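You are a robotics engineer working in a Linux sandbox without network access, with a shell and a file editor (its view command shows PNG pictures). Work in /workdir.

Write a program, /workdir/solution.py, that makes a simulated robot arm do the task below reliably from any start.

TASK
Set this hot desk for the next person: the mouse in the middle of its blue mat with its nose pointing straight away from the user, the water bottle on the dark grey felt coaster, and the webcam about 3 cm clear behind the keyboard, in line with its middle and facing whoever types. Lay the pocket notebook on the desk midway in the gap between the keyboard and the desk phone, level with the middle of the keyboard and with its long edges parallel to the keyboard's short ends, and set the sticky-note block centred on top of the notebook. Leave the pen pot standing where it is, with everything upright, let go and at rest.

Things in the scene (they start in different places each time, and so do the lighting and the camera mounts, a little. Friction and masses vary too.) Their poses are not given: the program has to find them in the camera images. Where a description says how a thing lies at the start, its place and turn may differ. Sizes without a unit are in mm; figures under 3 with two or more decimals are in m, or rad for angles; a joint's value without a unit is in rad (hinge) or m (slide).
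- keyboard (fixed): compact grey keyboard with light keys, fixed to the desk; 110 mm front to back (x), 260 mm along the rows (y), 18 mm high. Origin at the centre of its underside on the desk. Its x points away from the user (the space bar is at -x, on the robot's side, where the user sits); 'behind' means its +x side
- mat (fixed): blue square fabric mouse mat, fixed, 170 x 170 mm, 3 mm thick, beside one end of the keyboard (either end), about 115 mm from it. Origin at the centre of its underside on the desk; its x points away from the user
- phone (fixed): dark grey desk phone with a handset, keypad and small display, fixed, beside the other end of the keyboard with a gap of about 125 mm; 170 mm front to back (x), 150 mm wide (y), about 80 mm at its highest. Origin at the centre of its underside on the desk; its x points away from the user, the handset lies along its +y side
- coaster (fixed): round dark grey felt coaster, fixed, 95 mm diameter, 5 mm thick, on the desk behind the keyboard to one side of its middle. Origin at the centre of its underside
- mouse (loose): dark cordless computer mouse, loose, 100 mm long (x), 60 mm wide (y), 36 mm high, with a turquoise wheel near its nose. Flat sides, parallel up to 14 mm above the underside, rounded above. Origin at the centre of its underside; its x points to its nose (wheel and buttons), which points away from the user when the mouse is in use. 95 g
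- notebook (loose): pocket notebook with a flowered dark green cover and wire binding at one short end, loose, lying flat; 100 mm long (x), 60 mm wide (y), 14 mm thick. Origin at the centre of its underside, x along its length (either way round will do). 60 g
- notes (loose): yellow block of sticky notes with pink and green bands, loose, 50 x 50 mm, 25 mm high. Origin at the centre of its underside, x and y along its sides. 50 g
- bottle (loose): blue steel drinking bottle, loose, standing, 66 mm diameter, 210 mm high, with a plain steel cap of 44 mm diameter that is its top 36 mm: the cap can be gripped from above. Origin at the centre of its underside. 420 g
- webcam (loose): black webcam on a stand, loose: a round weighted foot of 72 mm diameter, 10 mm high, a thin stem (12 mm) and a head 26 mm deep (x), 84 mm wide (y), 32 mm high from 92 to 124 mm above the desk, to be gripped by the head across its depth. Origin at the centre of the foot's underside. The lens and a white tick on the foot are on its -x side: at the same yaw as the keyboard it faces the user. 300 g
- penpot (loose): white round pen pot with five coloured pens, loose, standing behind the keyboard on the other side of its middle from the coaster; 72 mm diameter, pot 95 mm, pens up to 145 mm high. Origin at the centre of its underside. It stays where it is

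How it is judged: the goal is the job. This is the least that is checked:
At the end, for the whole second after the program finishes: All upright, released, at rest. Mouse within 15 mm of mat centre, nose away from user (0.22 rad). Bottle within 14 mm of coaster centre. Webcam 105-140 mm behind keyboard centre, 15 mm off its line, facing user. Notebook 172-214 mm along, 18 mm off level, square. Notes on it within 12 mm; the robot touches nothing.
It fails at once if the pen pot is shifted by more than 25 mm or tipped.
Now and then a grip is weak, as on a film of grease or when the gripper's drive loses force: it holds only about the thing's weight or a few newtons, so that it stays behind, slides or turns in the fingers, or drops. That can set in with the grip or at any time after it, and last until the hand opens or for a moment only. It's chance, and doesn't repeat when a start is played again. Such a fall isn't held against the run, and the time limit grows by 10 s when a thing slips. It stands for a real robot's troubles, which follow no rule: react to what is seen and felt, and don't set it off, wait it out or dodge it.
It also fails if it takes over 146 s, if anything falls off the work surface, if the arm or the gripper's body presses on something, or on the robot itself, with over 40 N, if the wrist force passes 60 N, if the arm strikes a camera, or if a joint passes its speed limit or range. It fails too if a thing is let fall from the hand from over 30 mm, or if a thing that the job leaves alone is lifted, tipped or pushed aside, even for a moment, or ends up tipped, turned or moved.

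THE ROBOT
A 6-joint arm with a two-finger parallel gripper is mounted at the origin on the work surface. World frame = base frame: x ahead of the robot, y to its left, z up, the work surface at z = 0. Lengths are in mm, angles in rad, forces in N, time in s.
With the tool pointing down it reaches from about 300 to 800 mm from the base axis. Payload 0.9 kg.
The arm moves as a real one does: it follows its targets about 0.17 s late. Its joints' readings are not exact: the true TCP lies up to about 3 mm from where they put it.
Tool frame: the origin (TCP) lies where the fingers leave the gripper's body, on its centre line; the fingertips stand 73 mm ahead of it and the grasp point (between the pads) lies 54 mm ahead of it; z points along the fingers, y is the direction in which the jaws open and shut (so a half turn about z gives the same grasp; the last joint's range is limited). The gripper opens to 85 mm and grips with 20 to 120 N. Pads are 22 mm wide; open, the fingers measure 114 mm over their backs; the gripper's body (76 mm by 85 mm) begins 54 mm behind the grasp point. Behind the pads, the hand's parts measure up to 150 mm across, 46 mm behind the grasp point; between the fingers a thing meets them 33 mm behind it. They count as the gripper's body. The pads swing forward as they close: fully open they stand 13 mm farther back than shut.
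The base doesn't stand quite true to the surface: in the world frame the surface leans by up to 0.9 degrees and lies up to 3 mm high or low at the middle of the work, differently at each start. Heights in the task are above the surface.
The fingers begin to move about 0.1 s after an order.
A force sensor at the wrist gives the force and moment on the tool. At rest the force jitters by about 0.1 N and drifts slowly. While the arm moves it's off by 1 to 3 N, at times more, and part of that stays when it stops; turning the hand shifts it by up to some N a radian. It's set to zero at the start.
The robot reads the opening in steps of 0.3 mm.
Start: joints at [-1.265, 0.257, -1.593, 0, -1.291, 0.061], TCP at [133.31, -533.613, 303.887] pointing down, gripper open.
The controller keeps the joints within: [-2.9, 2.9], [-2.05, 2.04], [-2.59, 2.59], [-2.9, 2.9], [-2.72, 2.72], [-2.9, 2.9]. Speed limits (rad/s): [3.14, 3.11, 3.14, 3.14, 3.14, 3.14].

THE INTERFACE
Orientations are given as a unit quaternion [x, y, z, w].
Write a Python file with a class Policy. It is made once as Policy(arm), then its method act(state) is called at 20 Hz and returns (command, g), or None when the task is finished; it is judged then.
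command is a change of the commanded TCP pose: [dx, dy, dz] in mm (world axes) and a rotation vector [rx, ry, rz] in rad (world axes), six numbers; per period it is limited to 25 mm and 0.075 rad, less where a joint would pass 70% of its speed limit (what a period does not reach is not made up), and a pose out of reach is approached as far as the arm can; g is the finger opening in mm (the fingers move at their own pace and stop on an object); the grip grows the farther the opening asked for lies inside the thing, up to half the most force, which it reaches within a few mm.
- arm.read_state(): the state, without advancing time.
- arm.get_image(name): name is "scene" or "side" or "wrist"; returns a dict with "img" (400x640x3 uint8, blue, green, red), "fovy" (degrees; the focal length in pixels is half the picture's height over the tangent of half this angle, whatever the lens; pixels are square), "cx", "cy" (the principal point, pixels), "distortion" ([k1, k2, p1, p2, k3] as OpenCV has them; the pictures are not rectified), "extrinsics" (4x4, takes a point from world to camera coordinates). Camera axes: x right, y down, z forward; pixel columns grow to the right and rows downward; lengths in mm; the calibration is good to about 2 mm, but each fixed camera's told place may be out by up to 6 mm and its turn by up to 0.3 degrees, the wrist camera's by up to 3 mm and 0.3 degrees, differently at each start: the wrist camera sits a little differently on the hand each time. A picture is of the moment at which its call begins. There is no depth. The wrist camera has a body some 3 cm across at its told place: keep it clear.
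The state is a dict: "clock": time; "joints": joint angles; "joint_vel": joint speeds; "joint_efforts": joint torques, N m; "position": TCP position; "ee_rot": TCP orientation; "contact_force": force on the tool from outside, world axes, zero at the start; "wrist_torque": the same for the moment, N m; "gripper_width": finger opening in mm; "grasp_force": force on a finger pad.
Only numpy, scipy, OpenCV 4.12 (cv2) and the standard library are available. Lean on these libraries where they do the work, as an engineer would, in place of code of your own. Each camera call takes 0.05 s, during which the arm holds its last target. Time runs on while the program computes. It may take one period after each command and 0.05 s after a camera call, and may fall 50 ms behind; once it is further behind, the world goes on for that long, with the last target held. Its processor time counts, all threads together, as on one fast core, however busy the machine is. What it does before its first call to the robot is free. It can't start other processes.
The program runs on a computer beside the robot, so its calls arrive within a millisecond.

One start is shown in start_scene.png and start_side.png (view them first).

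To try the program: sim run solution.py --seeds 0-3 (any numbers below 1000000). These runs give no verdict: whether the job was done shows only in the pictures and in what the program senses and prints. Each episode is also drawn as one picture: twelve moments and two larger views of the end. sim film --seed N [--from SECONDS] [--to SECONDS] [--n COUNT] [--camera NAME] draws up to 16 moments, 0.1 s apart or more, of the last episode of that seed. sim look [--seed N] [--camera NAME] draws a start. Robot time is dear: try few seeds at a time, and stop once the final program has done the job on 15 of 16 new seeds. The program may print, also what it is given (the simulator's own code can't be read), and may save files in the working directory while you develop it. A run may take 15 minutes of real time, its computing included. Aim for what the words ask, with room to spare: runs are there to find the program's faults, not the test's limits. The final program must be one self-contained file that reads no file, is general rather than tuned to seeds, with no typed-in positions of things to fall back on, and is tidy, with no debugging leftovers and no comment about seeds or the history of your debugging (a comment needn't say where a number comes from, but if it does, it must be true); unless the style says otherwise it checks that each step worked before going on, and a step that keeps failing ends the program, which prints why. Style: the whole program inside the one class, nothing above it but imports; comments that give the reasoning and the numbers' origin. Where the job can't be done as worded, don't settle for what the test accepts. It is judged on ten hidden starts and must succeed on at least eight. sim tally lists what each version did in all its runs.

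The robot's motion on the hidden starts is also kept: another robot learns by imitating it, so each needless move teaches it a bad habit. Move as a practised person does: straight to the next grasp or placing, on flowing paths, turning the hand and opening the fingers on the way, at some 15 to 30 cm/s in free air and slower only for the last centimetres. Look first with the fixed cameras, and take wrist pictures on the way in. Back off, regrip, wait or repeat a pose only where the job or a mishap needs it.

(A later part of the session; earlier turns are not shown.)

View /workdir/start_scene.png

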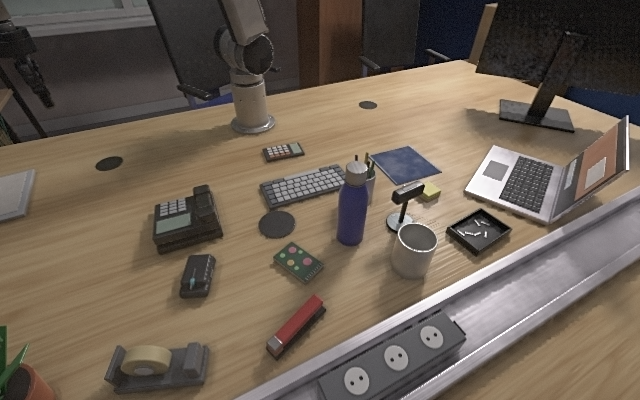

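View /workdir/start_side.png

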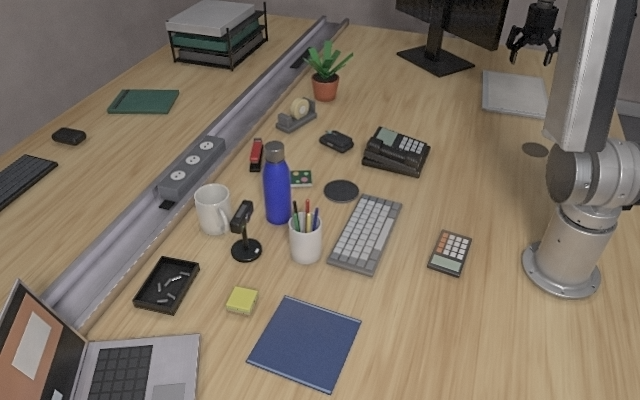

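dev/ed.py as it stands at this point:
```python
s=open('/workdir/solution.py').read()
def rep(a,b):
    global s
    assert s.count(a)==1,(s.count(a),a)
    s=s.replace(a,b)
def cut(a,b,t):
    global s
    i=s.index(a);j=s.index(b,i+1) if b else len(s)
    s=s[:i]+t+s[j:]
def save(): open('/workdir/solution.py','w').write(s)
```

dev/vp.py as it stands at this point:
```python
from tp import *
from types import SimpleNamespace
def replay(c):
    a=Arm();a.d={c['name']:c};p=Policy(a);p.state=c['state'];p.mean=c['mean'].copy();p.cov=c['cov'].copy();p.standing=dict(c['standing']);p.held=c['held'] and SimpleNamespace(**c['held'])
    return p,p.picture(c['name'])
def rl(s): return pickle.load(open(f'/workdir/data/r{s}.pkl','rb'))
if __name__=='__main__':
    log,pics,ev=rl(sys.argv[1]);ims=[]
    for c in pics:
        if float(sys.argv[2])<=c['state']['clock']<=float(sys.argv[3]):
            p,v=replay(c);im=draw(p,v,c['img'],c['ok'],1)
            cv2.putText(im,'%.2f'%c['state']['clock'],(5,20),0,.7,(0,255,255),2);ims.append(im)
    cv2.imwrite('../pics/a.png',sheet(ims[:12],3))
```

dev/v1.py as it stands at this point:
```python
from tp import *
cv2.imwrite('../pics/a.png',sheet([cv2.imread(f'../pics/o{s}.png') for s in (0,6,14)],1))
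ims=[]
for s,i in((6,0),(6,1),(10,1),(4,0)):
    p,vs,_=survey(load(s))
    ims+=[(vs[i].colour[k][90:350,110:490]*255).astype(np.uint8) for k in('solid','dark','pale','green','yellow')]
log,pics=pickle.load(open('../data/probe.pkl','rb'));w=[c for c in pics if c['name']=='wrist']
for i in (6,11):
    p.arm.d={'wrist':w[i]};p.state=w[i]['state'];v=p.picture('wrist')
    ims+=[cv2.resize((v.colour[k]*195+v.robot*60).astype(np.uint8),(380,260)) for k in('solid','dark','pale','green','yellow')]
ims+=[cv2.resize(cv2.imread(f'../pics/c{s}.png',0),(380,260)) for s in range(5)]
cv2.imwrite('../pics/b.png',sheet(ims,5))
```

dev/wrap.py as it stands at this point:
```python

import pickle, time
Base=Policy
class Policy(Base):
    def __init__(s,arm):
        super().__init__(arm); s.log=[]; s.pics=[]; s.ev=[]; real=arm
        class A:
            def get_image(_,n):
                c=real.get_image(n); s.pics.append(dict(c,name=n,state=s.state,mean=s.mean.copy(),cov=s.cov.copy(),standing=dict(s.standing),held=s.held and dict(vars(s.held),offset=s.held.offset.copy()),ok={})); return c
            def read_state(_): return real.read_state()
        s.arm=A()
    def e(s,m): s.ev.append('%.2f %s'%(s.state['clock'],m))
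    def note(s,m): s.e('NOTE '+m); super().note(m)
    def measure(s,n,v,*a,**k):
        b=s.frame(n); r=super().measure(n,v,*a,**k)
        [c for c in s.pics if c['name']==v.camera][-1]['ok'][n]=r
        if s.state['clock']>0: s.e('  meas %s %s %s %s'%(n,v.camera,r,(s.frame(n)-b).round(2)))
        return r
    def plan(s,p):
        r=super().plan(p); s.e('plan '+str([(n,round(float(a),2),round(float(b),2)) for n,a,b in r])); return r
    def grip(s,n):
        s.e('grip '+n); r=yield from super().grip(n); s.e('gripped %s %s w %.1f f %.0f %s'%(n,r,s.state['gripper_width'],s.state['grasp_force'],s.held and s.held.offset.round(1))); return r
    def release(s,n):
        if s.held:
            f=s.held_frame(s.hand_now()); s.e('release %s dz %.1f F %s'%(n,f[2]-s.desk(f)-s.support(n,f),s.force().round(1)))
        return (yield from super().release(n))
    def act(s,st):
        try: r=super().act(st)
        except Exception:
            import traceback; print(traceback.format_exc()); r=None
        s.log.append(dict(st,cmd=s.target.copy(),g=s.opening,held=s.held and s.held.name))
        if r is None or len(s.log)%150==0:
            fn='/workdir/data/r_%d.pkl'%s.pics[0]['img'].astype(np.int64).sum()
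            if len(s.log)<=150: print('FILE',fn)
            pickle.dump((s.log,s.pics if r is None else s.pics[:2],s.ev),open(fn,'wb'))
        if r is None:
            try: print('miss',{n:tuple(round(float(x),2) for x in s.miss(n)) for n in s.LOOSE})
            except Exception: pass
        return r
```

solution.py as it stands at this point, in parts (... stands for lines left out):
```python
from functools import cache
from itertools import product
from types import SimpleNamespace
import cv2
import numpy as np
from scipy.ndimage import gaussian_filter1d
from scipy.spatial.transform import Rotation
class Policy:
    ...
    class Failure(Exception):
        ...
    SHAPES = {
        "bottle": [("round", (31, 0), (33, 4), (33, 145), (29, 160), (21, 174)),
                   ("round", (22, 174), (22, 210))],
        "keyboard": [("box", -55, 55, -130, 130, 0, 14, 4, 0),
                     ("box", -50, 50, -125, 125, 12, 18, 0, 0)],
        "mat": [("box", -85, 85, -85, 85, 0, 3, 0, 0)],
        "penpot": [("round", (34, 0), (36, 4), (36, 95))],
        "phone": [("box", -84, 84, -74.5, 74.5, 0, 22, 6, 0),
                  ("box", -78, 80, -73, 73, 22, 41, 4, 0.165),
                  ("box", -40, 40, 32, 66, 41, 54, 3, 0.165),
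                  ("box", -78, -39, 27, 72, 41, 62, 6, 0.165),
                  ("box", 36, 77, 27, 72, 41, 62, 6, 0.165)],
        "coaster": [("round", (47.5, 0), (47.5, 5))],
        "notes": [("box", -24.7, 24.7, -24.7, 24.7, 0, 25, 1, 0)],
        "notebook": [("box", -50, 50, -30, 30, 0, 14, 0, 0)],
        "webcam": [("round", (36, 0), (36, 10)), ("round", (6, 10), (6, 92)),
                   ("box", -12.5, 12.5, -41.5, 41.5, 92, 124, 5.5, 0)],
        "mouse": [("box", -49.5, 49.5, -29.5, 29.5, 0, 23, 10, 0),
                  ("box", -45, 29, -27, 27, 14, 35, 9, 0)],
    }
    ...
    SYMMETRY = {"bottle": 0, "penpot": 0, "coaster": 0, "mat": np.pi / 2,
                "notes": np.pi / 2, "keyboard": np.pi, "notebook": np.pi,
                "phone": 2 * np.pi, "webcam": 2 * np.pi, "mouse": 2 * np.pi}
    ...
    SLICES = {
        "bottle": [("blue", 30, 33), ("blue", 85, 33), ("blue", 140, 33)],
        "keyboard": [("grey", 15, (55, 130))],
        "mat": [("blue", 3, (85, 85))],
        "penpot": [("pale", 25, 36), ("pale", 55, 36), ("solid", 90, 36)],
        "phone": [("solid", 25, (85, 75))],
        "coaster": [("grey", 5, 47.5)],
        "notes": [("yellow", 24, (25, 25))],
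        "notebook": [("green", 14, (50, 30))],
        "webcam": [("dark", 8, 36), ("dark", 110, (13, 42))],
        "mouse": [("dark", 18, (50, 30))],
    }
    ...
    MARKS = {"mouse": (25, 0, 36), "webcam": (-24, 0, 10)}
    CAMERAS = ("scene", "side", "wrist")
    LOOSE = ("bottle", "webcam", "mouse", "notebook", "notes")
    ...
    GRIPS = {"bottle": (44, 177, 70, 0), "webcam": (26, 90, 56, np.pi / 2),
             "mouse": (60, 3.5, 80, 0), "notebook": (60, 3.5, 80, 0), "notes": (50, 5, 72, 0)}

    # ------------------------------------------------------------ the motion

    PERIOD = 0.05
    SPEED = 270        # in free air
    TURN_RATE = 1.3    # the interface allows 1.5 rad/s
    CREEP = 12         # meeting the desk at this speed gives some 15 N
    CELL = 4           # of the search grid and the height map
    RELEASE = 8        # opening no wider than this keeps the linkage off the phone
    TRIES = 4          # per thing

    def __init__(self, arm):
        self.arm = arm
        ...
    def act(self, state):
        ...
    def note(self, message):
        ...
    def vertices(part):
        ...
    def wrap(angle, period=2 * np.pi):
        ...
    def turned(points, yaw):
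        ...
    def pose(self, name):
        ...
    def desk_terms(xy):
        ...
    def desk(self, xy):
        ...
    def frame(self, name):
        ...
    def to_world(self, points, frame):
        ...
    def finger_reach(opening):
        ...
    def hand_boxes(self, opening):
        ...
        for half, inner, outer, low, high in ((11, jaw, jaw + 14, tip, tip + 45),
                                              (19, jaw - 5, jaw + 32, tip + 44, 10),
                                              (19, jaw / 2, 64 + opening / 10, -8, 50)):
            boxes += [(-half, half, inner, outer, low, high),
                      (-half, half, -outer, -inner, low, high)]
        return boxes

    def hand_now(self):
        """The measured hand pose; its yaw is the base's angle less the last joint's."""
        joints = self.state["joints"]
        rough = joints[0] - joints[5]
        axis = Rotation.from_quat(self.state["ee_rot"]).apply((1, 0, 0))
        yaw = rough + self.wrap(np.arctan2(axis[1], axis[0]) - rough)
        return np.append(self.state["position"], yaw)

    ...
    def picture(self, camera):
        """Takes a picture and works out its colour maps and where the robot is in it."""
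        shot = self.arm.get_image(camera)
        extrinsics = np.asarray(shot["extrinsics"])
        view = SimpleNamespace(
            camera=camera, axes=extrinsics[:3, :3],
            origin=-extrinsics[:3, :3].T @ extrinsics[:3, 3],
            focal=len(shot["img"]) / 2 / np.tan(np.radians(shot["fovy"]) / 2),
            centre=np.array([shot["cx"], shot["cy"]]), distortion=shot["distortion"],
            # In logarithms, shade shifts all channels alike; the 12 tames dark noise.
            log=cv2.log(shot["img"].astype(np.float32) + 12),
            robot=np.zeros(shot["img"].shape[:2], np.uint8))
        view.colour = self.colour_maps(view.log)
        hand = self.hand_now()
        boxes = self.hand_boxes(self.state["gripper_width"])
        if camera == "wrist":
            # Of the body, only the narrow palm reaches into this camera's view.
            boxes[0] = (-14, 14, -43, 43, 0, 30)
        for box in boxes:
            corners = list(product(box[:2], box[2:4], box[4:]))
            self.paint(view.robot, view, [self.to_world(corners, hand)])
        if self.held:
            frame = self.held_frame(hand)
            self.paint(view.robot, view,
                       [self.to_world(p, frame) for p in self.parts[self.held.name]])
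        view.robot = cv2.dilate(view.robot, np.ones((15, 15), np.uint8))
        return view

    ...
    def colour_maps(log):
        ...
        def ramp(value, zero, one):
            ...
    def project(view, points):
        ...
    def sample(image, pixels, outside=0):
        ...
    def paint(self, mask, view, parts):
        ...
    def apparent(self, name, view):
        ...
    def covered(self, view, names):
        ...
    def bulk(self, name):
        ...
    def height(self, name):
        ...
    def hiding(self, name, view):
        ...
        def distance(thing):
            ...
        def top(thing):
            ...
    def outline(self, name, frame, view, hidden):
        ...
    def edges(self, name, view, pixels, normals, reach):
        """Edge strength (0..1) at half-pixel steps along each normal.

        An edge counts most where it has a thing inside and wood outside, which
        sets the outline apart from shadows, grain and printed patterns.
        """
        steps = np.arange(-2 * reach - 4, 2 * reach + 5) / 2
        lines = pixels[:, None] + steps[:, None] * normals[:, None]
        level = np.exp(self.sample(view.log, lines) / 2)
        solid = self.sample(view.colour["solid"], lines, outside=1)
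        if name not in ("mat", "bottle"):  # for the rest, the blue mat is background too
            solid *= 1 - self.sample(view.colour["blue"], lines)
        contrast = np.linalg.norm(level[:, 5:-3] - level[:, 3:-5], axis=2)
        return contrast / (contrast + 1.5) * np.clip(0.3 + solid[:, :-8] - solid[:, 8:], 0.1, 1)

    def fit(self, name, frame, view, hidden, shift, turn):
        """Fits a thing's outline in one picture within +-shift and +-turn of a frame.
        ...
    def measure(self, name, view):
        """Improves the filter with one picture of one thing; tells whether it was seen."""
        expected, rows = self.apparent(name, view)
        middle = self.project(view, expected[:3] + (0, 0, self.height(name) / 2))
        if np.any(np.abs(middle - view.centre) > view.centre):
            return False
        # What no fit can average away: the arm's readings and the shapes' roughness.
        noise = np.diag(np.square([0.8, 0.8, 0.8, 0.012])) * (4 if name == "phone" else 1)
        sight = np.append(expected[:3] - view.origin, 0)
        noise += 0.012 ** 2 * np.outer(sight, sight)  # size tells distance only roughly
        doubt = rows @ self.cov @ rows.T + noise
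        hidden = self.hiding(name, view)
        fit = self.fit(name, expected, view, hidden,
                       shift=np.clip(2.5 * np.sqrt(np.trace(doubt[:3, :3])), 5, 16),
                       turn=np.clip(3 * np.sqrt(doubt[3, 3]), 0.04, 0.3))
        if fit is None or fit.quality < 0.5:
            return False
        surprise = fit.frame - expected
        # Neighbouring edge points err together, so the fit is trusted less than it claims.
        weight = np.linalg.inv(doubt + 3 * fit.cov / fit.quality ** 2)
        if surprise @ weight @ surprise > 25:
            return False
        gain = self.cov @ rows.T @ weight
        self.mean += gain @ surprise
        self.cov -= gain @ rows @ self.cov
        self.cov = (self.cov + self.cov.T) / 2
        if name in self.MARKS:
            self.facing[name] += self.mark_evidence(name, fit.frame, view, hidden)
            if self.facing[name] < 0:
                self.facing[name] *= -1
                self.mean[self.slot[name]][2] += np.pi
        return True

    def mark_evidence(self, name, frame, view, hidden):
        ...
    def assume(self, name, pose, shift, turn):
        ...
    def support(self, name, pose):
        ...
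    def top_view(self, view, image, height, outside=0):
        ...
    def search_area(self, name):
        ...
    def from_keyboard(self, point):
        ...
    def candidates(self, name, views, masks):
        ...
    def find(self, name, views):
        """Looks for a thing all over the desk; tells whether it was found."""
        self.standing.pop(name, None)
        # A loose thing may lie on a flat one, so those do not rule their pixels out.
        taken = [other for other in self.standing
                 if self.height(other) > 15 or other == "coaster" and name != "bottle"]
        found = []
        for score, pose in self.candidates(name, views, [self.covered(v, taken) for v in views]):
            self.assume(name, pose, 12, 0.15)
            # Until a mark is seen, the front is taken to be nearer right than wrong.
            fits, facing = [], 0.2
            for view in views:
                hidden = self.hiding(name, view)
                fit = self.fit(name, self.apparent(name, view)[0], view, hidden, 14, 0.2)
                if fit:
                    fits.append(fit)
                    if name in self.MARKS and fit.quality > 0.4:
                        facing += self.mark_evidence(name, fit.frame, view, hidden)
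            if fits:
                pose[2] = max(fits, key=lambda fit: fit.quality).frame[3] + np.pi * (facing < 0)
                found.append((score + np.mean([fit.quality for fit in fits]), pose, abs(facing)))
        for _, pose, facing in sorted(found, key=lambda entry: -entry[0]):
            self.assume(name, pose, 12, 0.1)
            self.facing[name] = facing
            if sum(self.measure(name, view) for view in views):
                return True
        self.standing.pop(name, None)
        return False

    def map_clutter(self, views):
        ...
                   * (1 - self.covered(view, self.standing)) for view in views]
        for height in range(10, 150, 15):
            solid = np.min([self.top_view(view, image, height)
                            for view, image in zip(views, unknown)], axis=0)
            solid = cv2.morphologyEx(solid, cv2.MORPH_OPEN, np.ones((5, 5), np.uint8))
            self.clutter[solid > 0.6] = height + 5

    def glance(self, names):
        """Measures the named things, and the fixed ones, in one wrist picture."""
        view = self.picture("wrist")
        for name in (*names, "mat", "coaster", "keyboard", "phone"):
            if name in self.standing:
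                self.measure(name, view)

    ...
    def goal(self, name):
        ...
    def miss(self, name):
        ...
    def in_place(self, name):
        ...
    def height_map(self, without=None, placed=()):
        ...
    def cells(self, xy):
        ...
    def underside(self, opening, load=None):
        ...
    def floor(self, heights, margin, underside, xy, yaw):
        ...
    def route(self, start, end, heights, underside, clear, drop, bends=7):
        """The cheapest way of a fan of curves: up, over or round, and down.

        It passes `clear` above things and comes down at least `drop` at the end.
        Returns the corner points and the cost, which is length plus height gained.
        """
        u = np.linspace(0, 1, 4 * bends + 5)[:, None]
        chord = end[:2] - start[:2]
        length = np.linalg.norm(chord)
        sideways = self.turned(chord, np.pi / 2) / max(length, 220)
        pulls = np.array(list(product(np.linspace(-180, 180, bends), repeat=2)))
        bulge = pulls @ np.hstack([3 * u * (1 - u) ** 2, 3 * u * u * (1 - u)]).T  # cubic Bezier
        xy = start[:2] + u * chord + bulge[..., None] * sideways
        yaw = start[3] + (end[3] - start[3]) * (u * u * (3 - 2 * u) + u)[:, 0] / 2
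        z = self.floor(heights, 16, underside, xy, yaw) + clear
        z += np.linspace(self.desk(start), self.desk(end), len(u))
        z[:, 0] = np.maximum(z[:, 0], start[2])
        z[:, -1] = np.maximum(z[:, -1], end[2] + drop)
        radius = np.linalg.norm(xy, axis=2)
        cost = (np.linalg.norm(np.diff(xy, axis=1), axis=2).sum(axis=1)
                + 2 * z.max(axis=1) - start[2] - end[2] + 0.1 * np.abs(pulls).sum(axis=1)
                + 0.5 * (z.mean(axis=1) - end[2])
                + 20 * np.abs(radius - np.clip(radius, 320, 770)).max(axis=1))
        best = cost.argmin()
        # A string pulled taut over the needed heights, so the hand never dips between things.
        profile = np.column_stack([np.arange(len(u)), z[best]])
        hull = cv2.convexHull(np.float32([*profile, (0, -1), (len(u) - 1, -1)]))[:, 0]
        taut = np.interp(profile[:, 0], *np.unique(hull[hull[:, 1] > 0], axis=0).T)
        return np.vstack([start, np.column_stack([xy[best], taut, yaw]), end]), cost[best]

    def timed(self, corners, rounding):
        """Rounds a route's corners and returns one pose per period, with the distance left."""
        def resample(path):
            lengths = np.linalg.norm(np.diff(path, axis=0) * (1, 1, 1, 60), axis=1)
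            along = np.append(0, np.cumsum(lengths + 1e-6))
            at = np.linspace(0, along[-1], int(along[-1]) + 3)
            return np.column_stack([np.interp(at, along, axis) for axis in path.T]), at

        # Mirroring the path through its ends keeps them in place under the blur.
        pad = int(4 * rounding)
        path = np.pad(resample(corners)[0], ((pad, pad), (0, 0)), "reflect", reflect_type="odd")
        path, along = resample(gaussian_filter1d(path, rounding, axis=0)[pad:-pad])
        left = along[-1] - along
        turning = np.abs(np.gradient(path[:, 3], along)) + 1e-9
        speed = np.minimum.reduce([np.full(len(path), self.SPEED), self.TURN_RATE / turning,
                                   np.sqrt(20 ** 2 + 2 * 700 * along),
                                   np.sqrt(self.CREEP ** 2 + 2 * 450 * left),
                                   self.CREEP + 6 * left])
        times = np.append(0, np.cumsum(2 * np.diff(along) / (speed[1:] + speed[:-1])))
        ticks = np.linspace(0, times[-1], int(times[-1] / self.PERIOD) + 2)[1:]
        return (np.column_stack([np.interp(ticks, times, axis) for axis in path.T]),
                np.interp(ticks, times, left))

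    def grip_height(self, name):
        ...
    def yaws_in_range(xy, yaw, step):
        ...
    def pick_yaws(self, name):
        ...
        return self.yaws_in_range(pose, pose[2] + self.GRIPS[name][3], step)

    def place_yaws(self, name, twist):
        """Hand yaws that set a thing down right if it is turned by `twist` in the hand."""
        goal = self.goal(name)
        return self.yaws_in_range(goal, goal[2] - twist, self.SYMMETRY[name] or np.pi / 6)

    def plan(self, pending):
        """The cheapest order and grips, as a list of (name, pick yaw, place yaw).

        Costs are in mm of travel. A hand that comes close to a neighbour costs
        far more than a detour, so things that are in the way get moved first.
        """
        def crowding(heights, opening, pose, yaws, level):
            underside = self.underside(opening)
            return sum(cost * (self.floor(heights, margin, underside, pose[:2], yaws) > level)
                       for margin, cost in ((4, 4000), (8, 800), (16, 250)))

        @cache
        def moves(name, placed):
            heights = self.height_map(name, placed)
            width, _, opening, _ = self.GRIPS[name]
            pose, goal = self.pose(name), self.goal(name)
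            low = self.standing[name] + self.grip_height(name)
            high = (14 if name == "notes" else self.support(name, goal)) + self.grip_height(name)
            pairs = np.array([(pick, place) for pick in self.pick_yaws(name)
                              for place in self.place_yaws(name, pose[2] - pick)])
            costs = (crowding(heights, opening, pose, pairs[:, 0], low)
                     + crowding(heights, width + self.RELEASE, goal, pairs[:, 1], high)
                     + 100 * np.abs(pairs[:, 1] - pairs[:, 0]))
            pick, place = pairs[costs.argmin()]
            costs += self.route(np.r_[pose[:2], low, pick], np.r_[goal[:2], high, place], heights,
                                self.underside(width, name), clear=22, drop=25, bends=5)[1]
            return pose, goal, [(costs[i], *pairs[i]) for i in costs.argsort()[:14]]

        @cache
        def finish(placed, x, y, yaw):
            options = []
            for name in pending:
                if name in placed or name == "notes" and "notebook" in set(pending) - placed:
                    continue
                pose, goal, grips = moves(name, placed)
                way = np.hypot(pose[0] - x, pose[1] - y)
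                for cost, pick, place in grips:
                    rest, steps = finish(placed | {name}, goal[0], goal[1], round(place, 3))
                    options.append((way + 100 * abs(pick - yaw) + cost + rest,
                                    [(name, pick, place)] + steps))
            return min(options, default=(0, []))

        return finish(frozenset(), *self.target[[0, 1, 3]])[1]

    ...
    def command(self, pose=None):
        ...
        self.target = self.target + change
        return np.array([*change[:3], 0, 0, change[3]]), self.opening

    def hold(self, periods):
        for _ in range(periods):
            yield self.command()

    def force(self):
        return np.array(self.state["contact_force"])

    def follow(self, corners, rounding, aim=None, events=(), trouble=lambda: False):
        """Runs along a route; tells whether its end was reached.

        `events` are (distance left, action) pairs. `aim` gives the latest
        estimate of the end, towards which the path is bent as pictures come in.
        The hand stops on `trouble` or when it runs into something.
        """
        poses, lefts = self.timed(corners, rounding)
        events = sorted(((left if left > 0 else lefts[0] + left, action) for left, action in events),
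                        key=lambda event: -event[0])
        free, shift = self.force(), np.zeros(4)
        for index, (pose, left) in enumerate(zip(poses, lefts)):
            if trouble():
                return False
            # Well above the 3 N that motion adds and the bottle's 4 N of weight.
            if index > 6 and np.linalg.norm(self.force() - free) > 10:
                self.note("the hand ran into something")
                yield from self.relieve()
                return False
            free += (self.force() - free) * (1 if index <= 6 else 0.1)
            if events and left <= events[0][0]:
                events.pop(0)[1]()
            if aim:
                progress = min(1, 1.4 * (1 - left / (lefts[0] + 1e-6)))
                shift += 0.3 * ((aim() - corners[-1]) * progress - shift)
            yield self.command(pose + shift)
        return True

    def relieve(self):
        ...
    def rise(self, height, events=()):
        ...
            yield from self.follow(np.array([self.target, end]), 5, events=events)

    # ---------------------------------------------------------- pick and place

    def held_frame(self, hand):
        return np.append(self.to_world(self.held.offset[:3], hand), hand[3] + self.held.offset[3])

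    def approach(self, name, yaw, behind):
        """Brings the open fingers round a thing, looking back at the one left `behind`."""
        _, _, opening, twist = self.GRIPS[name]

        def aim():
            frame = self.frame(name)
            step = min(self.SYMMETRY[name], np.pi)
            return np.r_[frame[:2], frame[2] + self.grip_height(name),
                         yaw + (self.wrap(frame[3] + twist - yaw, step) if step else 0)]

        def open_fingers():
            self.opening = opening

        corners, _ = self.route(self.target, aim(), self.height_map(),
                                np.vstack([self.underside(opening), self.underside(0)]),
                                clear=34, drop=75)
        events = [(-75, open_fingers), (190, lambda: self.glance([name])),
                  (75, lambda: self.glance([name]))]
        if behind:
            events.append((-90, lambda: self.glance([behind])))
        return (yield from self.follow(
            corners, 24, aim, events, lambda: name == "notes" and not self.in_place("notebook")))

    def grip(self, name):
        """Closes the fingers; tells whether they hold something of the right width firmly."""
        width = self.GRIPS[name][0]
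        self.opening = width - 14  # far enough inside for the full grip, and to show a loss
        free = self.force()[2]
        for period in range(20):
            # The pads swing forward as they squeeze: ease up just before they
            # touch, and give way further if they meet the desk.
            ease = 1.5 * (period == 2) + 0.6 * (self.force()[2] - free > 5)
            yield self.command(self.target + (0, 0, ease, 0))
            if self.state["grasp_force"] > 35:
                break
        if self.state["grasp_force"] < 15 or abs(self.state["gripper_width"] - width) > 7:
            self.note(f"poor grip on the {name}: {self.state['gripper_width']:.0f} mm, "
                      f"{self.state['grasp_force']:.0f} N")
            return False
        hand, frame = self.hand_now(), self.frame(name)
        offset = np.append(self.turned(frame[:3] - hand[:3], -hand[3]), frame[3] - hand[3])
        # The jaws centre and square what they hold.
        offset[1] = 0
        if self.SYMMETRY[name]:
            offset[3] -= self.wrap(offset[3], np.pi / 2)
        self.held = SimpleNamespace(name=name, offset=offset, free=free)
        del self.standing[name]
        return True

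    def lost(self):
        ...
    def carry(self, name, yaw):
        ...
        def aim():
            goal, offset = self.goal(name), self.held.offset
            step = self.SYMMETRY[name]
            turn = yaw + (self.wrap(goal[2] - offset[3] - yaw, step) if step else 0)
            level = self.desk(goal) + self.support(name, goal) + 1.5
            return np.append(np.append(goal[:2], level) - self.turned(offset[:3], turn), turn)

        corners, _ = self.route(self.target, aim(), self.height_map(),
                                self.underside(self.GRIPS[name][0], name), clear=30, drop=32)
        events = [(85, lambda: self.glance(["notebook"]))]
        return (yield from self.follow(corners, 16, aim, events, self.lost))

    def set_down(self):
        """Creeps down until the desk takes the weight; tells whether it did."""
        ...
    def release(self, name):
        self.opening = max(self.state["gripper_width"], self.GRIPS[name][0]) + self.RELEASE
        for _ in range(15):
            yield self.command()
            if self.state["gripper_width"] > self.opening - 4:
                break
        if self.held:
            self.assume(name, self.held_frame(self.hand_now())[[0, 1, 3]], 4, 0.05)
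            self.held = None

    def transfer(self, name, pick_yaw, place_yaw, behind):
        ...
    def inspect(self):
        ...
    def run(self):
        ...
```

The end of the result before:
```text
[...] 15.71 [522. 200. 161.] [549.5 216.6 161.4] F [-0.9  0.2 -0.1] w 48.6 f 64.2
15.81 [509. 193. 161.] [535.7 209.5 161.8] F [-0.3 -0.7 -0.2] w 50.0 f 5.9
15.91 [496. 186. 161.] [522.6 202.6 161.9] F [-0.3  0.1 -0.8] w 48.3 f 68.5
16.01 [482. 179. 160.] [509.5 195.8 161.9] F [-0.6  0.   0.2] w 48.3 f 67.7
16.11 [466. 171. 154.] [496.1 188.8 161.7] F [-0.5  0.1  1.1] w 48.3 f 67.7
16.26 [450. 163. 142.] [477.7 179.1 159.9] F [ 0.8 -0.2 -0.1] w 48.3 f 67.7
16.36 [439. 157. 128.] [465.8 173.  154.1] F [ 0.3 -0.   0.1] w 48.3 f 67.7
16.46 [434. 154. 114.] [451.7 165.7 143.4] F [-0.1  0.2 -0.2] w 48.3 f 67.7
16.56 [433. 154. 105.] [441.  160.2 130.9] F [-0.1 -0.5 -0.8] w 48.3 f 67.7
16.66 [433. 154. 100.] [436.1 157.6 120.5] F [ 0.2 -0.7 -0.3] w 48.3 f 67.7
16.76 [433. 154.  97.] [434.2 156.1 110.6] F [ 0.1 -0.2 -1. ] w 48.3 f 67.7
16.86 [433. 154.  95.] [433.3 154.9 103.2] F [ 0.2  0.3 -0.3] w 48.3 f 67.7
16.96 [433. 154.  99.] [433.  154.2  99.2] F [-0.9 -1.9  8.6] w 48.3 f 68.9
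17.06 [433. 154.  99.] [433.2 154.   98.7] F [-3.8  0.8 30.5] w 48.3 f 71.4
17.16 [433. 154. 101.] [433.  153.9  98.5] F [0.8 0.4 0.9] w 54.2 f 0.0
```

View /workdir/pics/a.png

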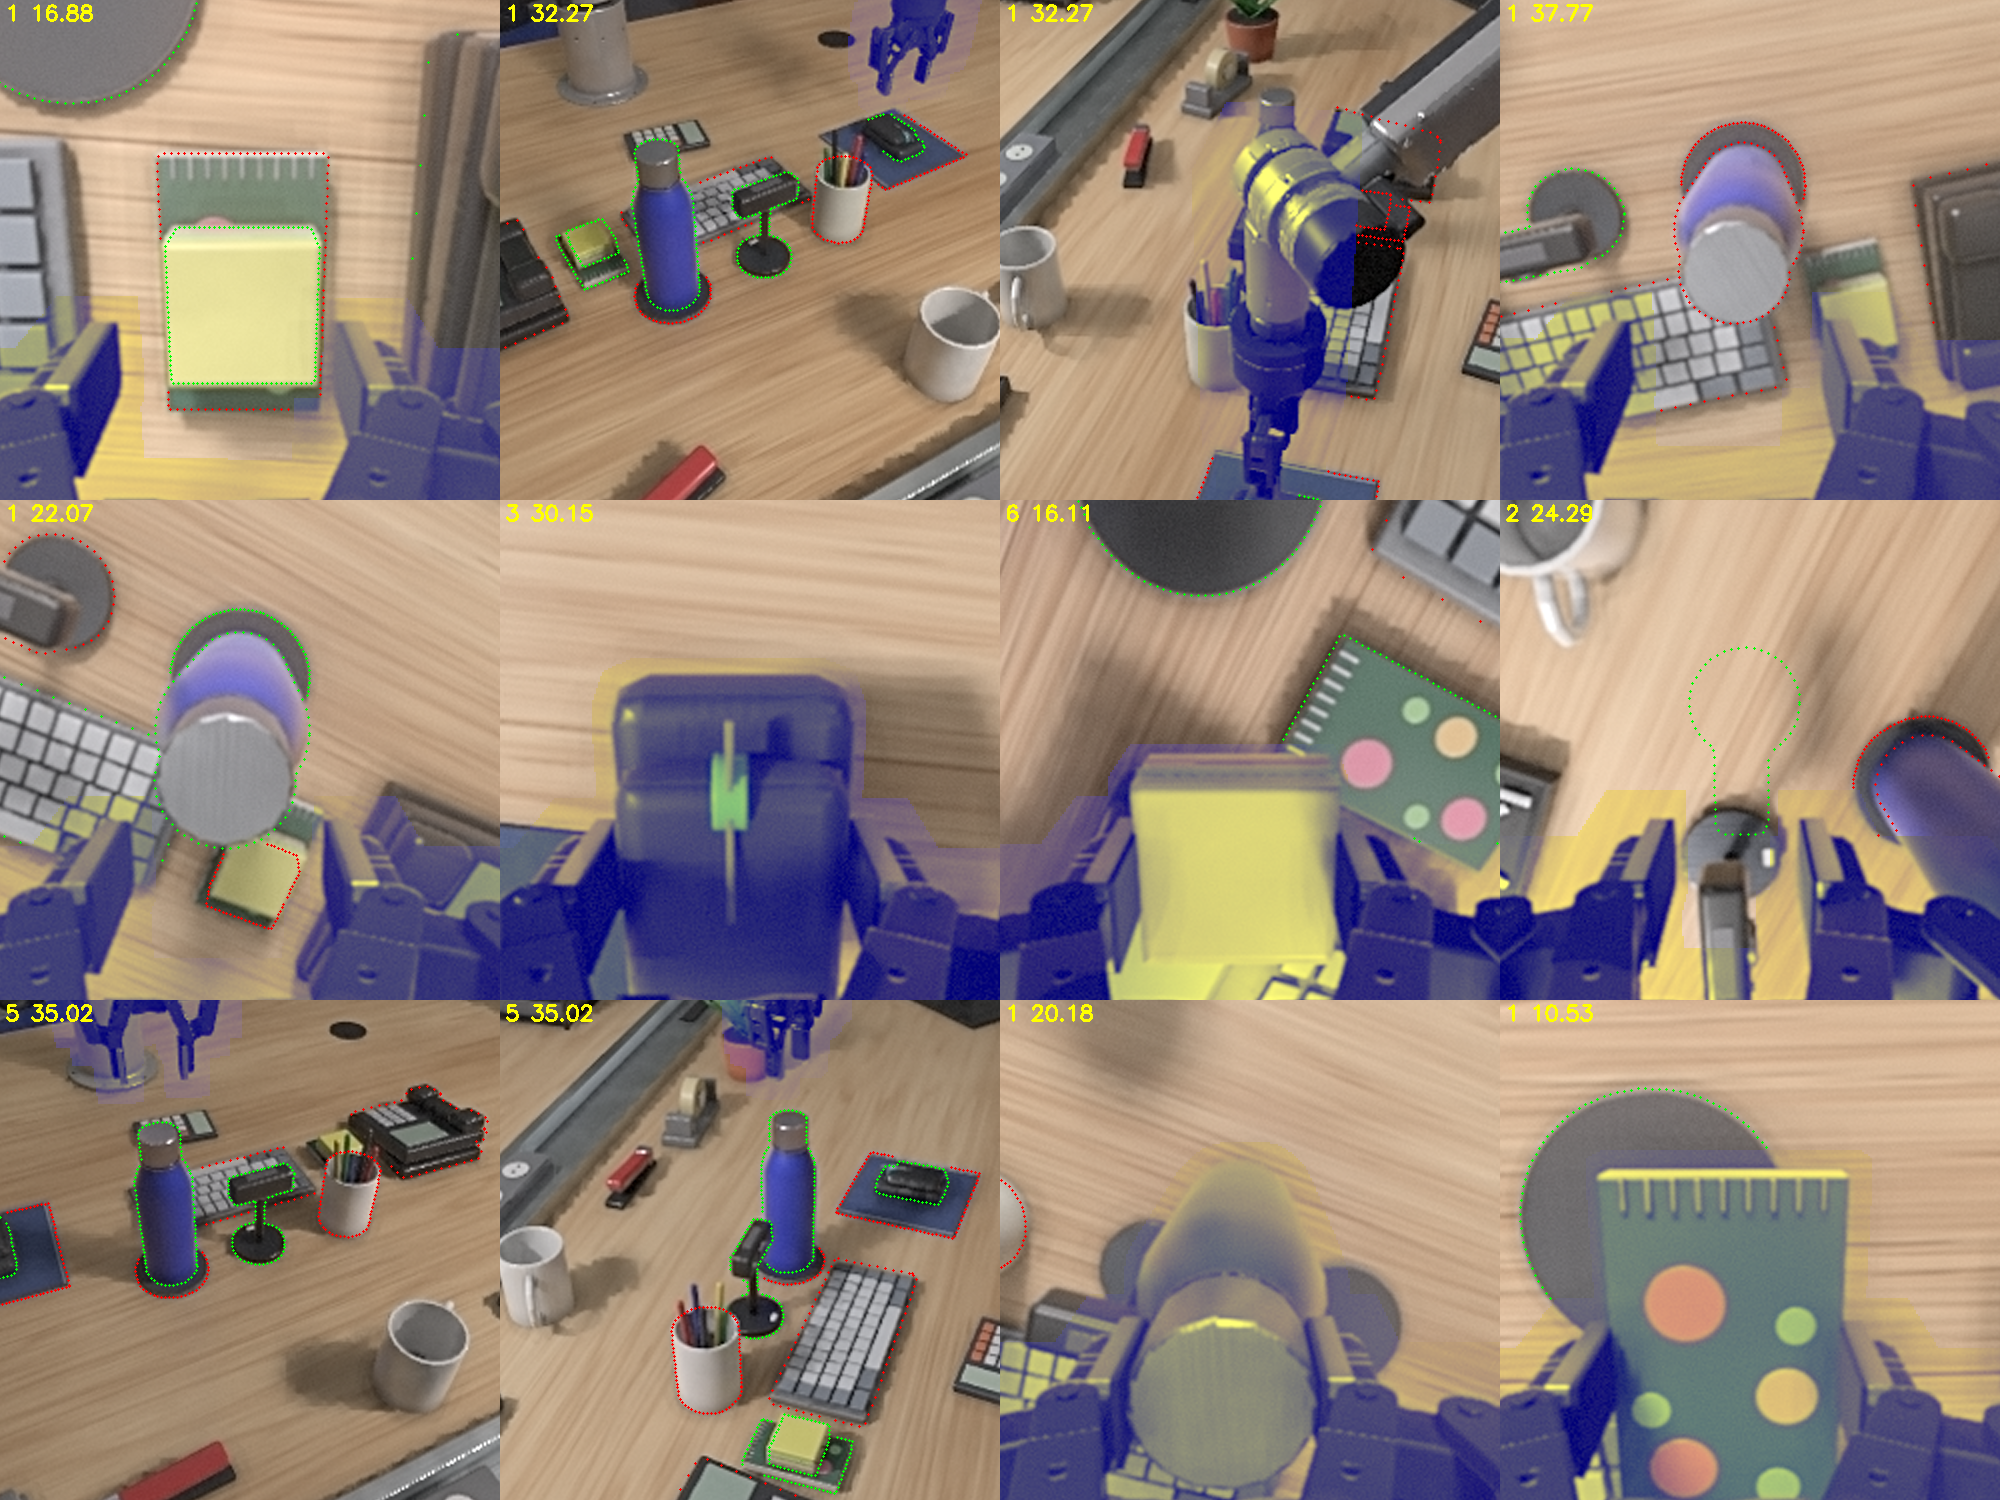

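```bash
cd /workdir/dev; python3 - <<'E'
from ed import *
rep('''            solid *= 1 - self.sample(view.colour["blue"], lines)
''','''            solid *= 1 - self.sample(view.colour["blue"], lines)
        if name in ("bottle", "notes") and self.standing[name]:
            # The rim of what they stand on runs close by; only their own colour tells them from it.
            own = view.colour[self.SLICES[name][0][0]]
            solid = np.maximum(0.15 * solid, self.sample(own, lines))
''')
rep('''        if self.held:
            frame = self.held_frame(hand)''','''        if camera != "wrist":
            self.paint(view.robot, view, self.arm_links(hand))
        if self.held:
            frame = self.held_frame(hand)''')
rep('''    def hand_now(self):''','''    def arm_links(self, hand):
        """Generous hulls round the upper arm (410 mm by a fit to the joint
        readings) and the forearm, to know what they hide."""
        base, lean = self.state["joints"][:2]
        shoulder = np.array([0, 0, 285])
        elbow = shoulder + 410 * self.turned((np.sin(lean), 0, np.cos(lean)), base)
        wrist = hand[:3] + (0, 0, 250)
        girth = self.turned(list(product((-45, 45), (-80, 80), (-45, 45))), base)
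        return [np.vstack([elbow + girth, joint + girth]) for joint in (shoulder, wrist)]

    def hand_now(self):''')
rep('''        """Improves the filter with one picture of one thing; tells whether it was seen."""''','''        """Improves the filter with one picture of one thing.

        Returns True if it was seen, False if it should have been but was not,
        and None if it is out of sight.
        """''')
rep('''> view.centre):
            return False''','''> view.centre):
            return None''')
rep('''        if fit is None or fit.quality < 0.5:
''','''        if fit is None:
            return None
        if fit.quality < 0.5:
''')
rep('if sum(self.measure(name, view) for view in views):\n                return True','if any([self.measure(name, view) for view in views]):\n                return True')
cut('    def glance','    # -----','''    def glance(self, name):
        """Measures a thing, and those that never move, in one wrist picture."""
        view = self.picture("wrist")
        for landmark in self.SHAPES:
            if landmark not in self.LOOSE:
                self.measure(landmark, view)
        return self.measure(name, view) if name in self.standing else None

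''')
rep('''    TRIES = 4 ''','''    FIRM = 35          # a sound grip reads 60 N on the pad, a weak one 15 N or less
    TRIES = 5 ''')
rep('''    TURN_RATE''','''    TALL_SPEED = 210   # with a thing that could topple
    TURN_RATE''')
rep('gives some 15 N','gives 10 to 25 N')
rep('''which is length plus height gained.''','''which is the length plus
        the height gained: a low way over bare desk is the safer one for a load.''')
rep('+ 0.5 * (z.mean(axis=1) - end[2])','+ np.maximum(z.mean(axis=1) - max(start[2], end[2]), 0) * 3')
rep('def timed(self, corners, rounding):','def timed(self, corners, rounding, wary):')
rep('''one pose per period, with the distance left."""''','''one pose per period, with the distance left.

        The last `wary` mm are slow enough to stop on an unexpected touch.
        """''')
rep('''        speed = np.minimum.reduce([np.full(len(path), self.SPEED), self.TURN_RATE / turning,
                                   np.sqrt(20 ** 2 + 2 * 700 * along),
                                   np.sqrt(self.CREEP ** 2 + 2 * 450 * left),
                                   self.CREEP + 6 * left])
''','''        tall = self.held and self.height(self.held.name) > 100
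        speed = np.minimum.reduce([
            np.full(len(path), self.TALL_SPEED if tall else self.SPEED),
            self.TURN_RATE / turning,
            np.sqrt(20 ** 2 + 2 * 700 * along),                       # speeding up
            np.sqrt(30 ** 2 + 2 * 450 * np.maximum(left - wary, 0)),  # braking
            self.CREEP + 6 * left])                                   # letting the arm catch up
''')
rep('def plan(self, pending):','def plan(self, pending, first=None):')
rep('''get moved first.
''','''get moved first.
        A thing set down half way may block another's goal, so it can be put `first`.
''')
rep('''            for name in pending:
                if name in placed''','''            for name in [first] if first and not placed else pending:
                if name in placed''')
rep('''+ 100 * np.abs(pairs[:, 1] - pairs[:, 0]))''','''+ 100 * np.abs(pairs[:, 1] - pairs[:, 0]) + 15 * np.abs(pairs).sum(axis=1))''')
rep('clear=22, drop=25, bends=5','clear=30, drop=30, bends=5')
cut('    def follow(','        free, shift','''    def follow(self, corners, rounding, aim=None, events=(), trouble=lambda: False, wary=0):
        """Runs along a route; tells whether its end was reached.

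        `events` are (distance, action) pairs; negative distances count from the
        end. `aim` gives the latest estimate of the end, towards which the path
        is bent as pictures come in. The hand stops on `trouble` or when it runs
        into something.
        """
        poses, lefts = self.timed(corners, rounding, wary)
        events = sorted(((-at if at < 0 else lefts[0] - at, action) for at, action in events),
                        key=lambda event: -event[0])
''')
cut('    def rise(','    # -----','''    def back_off(self):
        """Lifts the hand off a thing, high enough for the wrist camera to see it whole."""
        end = self.target + (0, 0, np.clip(400 - self.target[2], 20, 90), 0)
        yield from self.follow(np.array([self.target, end]), 5)

''')
cut('    def approach(','        _, _, opening, twist','''    def approach(self, name, yaw, behind, wary):
        """Brings the open fingers round a thing; tells whether they got there.

        On the way the wrist camera checks the thing left `behind` and twice
        measures this one.
        """
''')
cut('        corners, _ = self.route(self.target, aim(), self.height_map(),\n                                np.vstack','    def grip(','''        sightings = []

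        def look():
            sightings.append(self.glance(name))

        def trouble():
            absent = sightings[1:] == [False] and not sightings[0]
            return absent or name == "notes" and not self.in_place("notebook")

        # Counting the space between the jaws as hand keeps them from sweeping through a thing.
        underside = np.vstack([self.underside(opening), self.underside(0)])
        corners, _ = self.route(self.target, aim(), self.height_map(), underside, clear=34, drop=75)
        events = [(75 if behind else 0, open_fingers), (-170, look), (-70, look)]
        if behind:
            events.append((100, lambda: self.glance(behind)))
        return (yield from self.follow(corners, 24, aim, events, trouble, wary))

''')
cut('        for period in range(20):','            self.note(f"poor','''        for _ in range(16):
            # The pads swing forward as they close: give way if they meet the desk.
            yield self.command(self.target + (0, 0, 0.6 * (self.force()[2] - free > 5), 0))
            if self.firm():
                break
        if not self.firm() or abs(self.state["gripper_width"] - width) > 7:
''')
rep('offset=offset, free=free)','offset=offset, free=free, sag=0)')
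cut('    def lost(',None,'''    def firm(self):
        return self.state["grasp_force"] > self.FIRM

    def lost(self):
        return self.state["gripper_width"] < self.GRIPS[self.held.name][0] - 8

    def resting(self, xy, yaw):
        """The hand's pose when its load, as first gripped, stands at a place."""
        level = self.desk(xy) + self.support(self.held.name, xy)
        return np.append(np.append(xy[:2], level) - self.turned(self.held.offset[:3], yaw), yaw)

    def carry(self, aim, clear, trouble, events=()):
        """Takes the load to just above where `aim` says; tells whether it got there."""
        name, sag = self.held.name, self.held.sag
        above = (0, 0, 3 + sag, 0)
        corners, _ = self.route(self.target, aim() + above, self.height_map(),
                                self.underside(self.GRIPS[name][0], name),
                                clear=max(clear, sag + clear / 3), drop=max(clear - sag, 0))
        return (yield from self.follow(corners, 16, lambda: aim() + above, events, trouble))

    def set_down(self, pose, trouble):
        """Creeps down until the desk takes the load; tells whether it did."""
        while not trouble():
            if self.force()[2] - self.held.free > 2:
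                yield from self.relieve()
                return True
            height = self.state["position"][2] - pose[2]
            if height < -2 and not self.firm():
                return True  # a weak grip slides on without passing the desk's push to the wrist
            if self.target[2] < pose[2] - 15:
                break
            speed = self.CREEP * (2 if self.target[2] > pose[2] + 4 else 1)
            yield self.command(self.target - (0, 0, speed * self.PERIOD, 0))
        return False

    def refuge(self):
        """The nearest place where the load can stand on bare desk and be gripped again."""
        name, here = self.held.name, self.hand_now()
        # The arm lags, so it cannot help running on most of the way to its target.
        stop = 0.3 * here[:2] + 0.7 * self.target[:2]
        offsets = np.array(list(product(range(-160, 161, 10), repeat=2)))
        floor = self.floor(self.height_map(), 8, self.underside(self.GRIPS[name][2], name),
                           stop + offsets, self.target[3])
        usable = ((floor < self.grip_height(name) + 1)
                  & (np.abs(np.linalg.norm(stop + offsets, axis=1) - 550) < 220))
        distance = np.where(usable, np.linalg.norm(offsets, axis=1), np.inf)
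        # Going on to the goal saves a regrip, which is worth a little more way.
        worth = 30 if self.height(name) > 100 else 100
        if np.linalg.norm(self.goal(name)[:2] - stop) < distance.min() + worth:
            return None
        return stop + offsets[distance.argmin()]

    def deliver(self, name, yaw):
        """Carries the load to its goal and stands it there; tells whether it did.

        When the grip weakens, the load is set down at the nearest safe place
        instead, unless the grip comes back first.
        """
        yaws = self.place_yaws(name, self.held.offset[3])
        yaw = min(yaws, key=lambda option: abs(option - yaw), default=self.target[3])

        def at_goal():
            goal, step = self.goal(name), self.SYMMETRY[name]
            turn = self.wrap(goal[2] - self.held.offset[3] - yaw, step) if step else 0
            return self.resting(goal, yaw + turn)

        def weak():
            return not self.firm()

        def changed():
            return self.firm() or self.lost()

        while not self.lost():
            if self.firm():
                events = [(-85, lambda: self.glance("notebook"))]
                if ((yield from self.carry(at_goal, 30, weak, events))
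                        and (yield from self.set_down(at_goal(), self.lost))):
                    return True
            jammed = self.firm()
            if not jammed:
                self.note(f"the grip on the {name} has weakened")
                # It may have slid down by as much as the pads overlap it.
                self.held.sag = min(self.height(name) - self.GRIPS[name][1], 30)
            spot = self.refuge()
            pose = at_goal() if spot is None else self.resting(spot, self.target[3])
            trouble = self.lost if jammed else changed
            yield from self.carry(lambda: pose, 3, trouble)
            if (yield from self.set_down(pose, trouble)) or not trouble():
                return spot is None
        self.note(f"the {name} has slipped out of the fingers")
        return False

    def release(self, name):
        width = self.GRIPS[name][0]
        self.opening = min(max(self.state["gripper_width"], width) + self.RELEASE, 85)
        for _ in range(30):
            yield self.command()
            if self.state["gripper_width"] > self.opening - 4:
                break
        else:
            raise self.Failure(f"the fingers will not let go of the {name}")
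        if self.held:
            doubt = 8 if self.held.sag else 2.5
            self.assume(name, self.held_frame(self.hand_now())[[0, 1, 3]], doubt, doubt / 70)
            self.held = None

    def transfer(self, name, pick_yaw, place_yaw, behind, retry):
        """Moves one thing to its goal; tells whether every step worked."""
        # After a mishap it may lie askew or against something: feel the way down, and
        # grip where the fingers come to a stop if that is beside it.
        if not (yield from self.approach(name, pick_yaw, behind, wary=25 * retry)):
            gap = self.hand_now()[:3] - self.frame(name)[:3] - (0, 0, self.grip_height(name))
            if not retry or np.linalg.norm(gap) > 20:
                return False
        done = (yield from self.grip(name)) and (yield from self.deliver(name, place_yaw))
        yield from self.release(name)
        return done

    # --------------------------------------------------------------- the job

    def inspect(self, suspect=None):
        """Checks the loose things in all three cameras and searches for those that are
        not where they were; returns the missing. The `suspect` has to be seen to count."""
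        views = [self.picture(camera) for camera in reversed(self.CAMERAS)]
        for name in [name for name in self.LOOSE if name in self.standing]:
            slot = self.slot[name]
            self.cov[slot, slot] += np.diag(np.square([1.5, 1.5, 0.02]))
            seen = [self.measure(name, view) for view in views]
            # Glare can spoil one camera's sight of a thing, so it takes two to doubt it.
            if not any(seen) and (name == suspect or seen.count(False) > 1):
                del self.standing[name]
        return self.find_all(views)

    def find_all(self, views):
        """Searches for every thing not yet located; returns the loose ones still missing."""
        for name in self.SHAPES:
            if name not in self.standing and not self.find(name, views) and name not in self.LOOSE:
                raise self.Failure(f"cannot find the {name}")
        return [name for name in self.LOOSE if name not in self.standing]

    def search(self, missing):
        """Looks for missing things from high above: here first, then behind the keyboard."""
        keyboard = self.pose("keyboard")
        spots = [self.target[:2]] + [keyboard[:2] + self.turned((150, along), keyboard[2])
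                                     for along in (-200, 200)]
        while missing:
            if not spots:
                raise self.Failure(f"cannot find the {missing[0]} standing upright anywhere")
            end = np.r_[spots.pop(0), 330, 0]
            corners, _ = self.route(self.target, end, self.height_map(),
                                    self.underside(self.opening), clear=34, drop=0)
            yield from self.follow(corners, 24)
            missing = self.inspect()

    def run(self):
        self.target = self.hand_now()
        views = [self.picture(camera) for camera in ("scene", "side")]
        yield from self.search(self.find_all(views))
        self.map_clutter(views)

        steps, behind, troubled = [], None, None
        tries = dict.fromkeys(self.LOOSE, 0)
        while pending := [name for name in self.LOOSE if not self.in_place(name)]:
            if {step[0] for step in steps} != set(pending):
                steps = troubled in pending and self.plan(pending, troubled) or self.plan(pending)
            name, pick_yaw, place_yaw = steps.pop(0)
            if tries[name] == self.TRIES:
                raise self.Failure(f"the {name} is not in place after {self.TRIES} tries")
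            done = yield from self.transfer(name, pick_yaw, place_yaw, behind, tries[name] > 0)
            tries[name] += 1
            behind, troubled = name, None if done else name
            if troubled or not steps:
                yield from self.back_off()
                yield from self.search(self.inspect(troubled))
                behind = None
        self.note("the desk is set")
''')
cut('    def hold(','    def force(','')
save()
E
sed -i 's/def plan(s,p):/def plan(s,*p):/; s/super().plan(p)/super().plan(*p)/' wrap.py
cat > rm.py <<'E'
from vp import *
import collections
np.set_printoptions(precision=1,suppress=True)
R=collections.defaultdict(list);ims=[]
for s in sys.argv[1:]:
    for c in rl(s)[1][2:]:
        p,v=replay(c)
        for n in p.LOOSE:
            if n not in p.standing: continue
            p.mean=c['mean'].copy();p.cov=c['cov'].copy();b=p.pose(n);p.assume(n,b,3,.04);r=p.measure(n,v)
            if r is not None:
                d=np.linalg.norm((p.pose(n)-b)[:2]);R[n,c['name'],bool(p.standing[n])].append(d if r else np.nan)
                if not r or d>5:
                    p.mean=c['mean'].copy();u=p.project(v,p.frame(n)[:3]+[0,0,p.height(n)/2])*2
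                    im=cv2.getRectSubPix(draw(p,v,c['img'],{n:1}),(300,300),tuple(u));cv2.putText(im,'%s %.1f %s %.0f'%(s,c['state']['clock'],n,d),(5,20),0,.6,(0,255,255),2);ims.append(im)
for k in sorted(R): a=np.array(R[k]);print(k,len(a),'fail',np.isnan(a).sum(),np.nanpercentile(a,[50,90,100]))
cv2.imwrite('../pics/a.png',sheet(ims[::len(ims)//31+1],6))
E
OMP_NUM_THREADS=1 python3 rm.py 1 2 3 4 5 6
```

View /workdir/pics/a.png

```text
('bottle', 'scene', True) 14 fail 0 [1.4 1.9 2.1]
('bottle', 'side', True) 10 fail 0 [5.8 6.2 6.3]
('bottle', 'wrist', False) 11 fail 0 [1.4 3.7 5.6]
('bottle', 'wrist', True) 39 fail 15 [2.3 7.7 8.1]
('mouse', 'scene', False) 1 fail 0 [0.2 0.2 0.2]
('mouse', 'scene', True) 12 fail 0 [1.4 2.  3.4]
('mouse', 'side', False) 1 fail 0 [0.4 0.4 0.4]
('mouse', 'side', True) 11 fail 0 [1.1 3.3 4. ]
('mouse', 'wrist', False) 33 fail 0 [0.9 1.8 5.7]
('mouse', 'wrist', True) 18 fail 0 [1.2 2.5 3.1]
('notebook', 'scene', False) 5 fail 0 [0.9 1.1 1.2]
('notebook', 'side', False) 12 fail 0 [1.5 2.4 2.8]
('notebook', 'wrist', False) 64 fail 0 [1.3 2.6 4.4]
('notes', 'scene', False) 1 fail 0 [0.9 0.9 0.9]
('notes', 'scene', True) 9 fail 0 [2.1 4.  5.7]
('notes', 'side', False) 1 fail 0 [0.9 0.9 0.9]
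('notes', 'side', True) 11 fail 0 [2.  3.5 3.6]
('notes', 'wrist', False) 41 fail 0 [1.9 3.6 4.2]
('notes', 'wrist', True) 26 fail 0 [ 2.   5.4 10.4]
('webcam', 'scene', False) 14 fail 2 [0.3 0.7 0.8]
('webcam', 'side', False) 10 fail 2 [0.7 0.8 0.9]
('webcam', 'wrist', False) 75 fail 2 [0.5 1.5 2.5]
```

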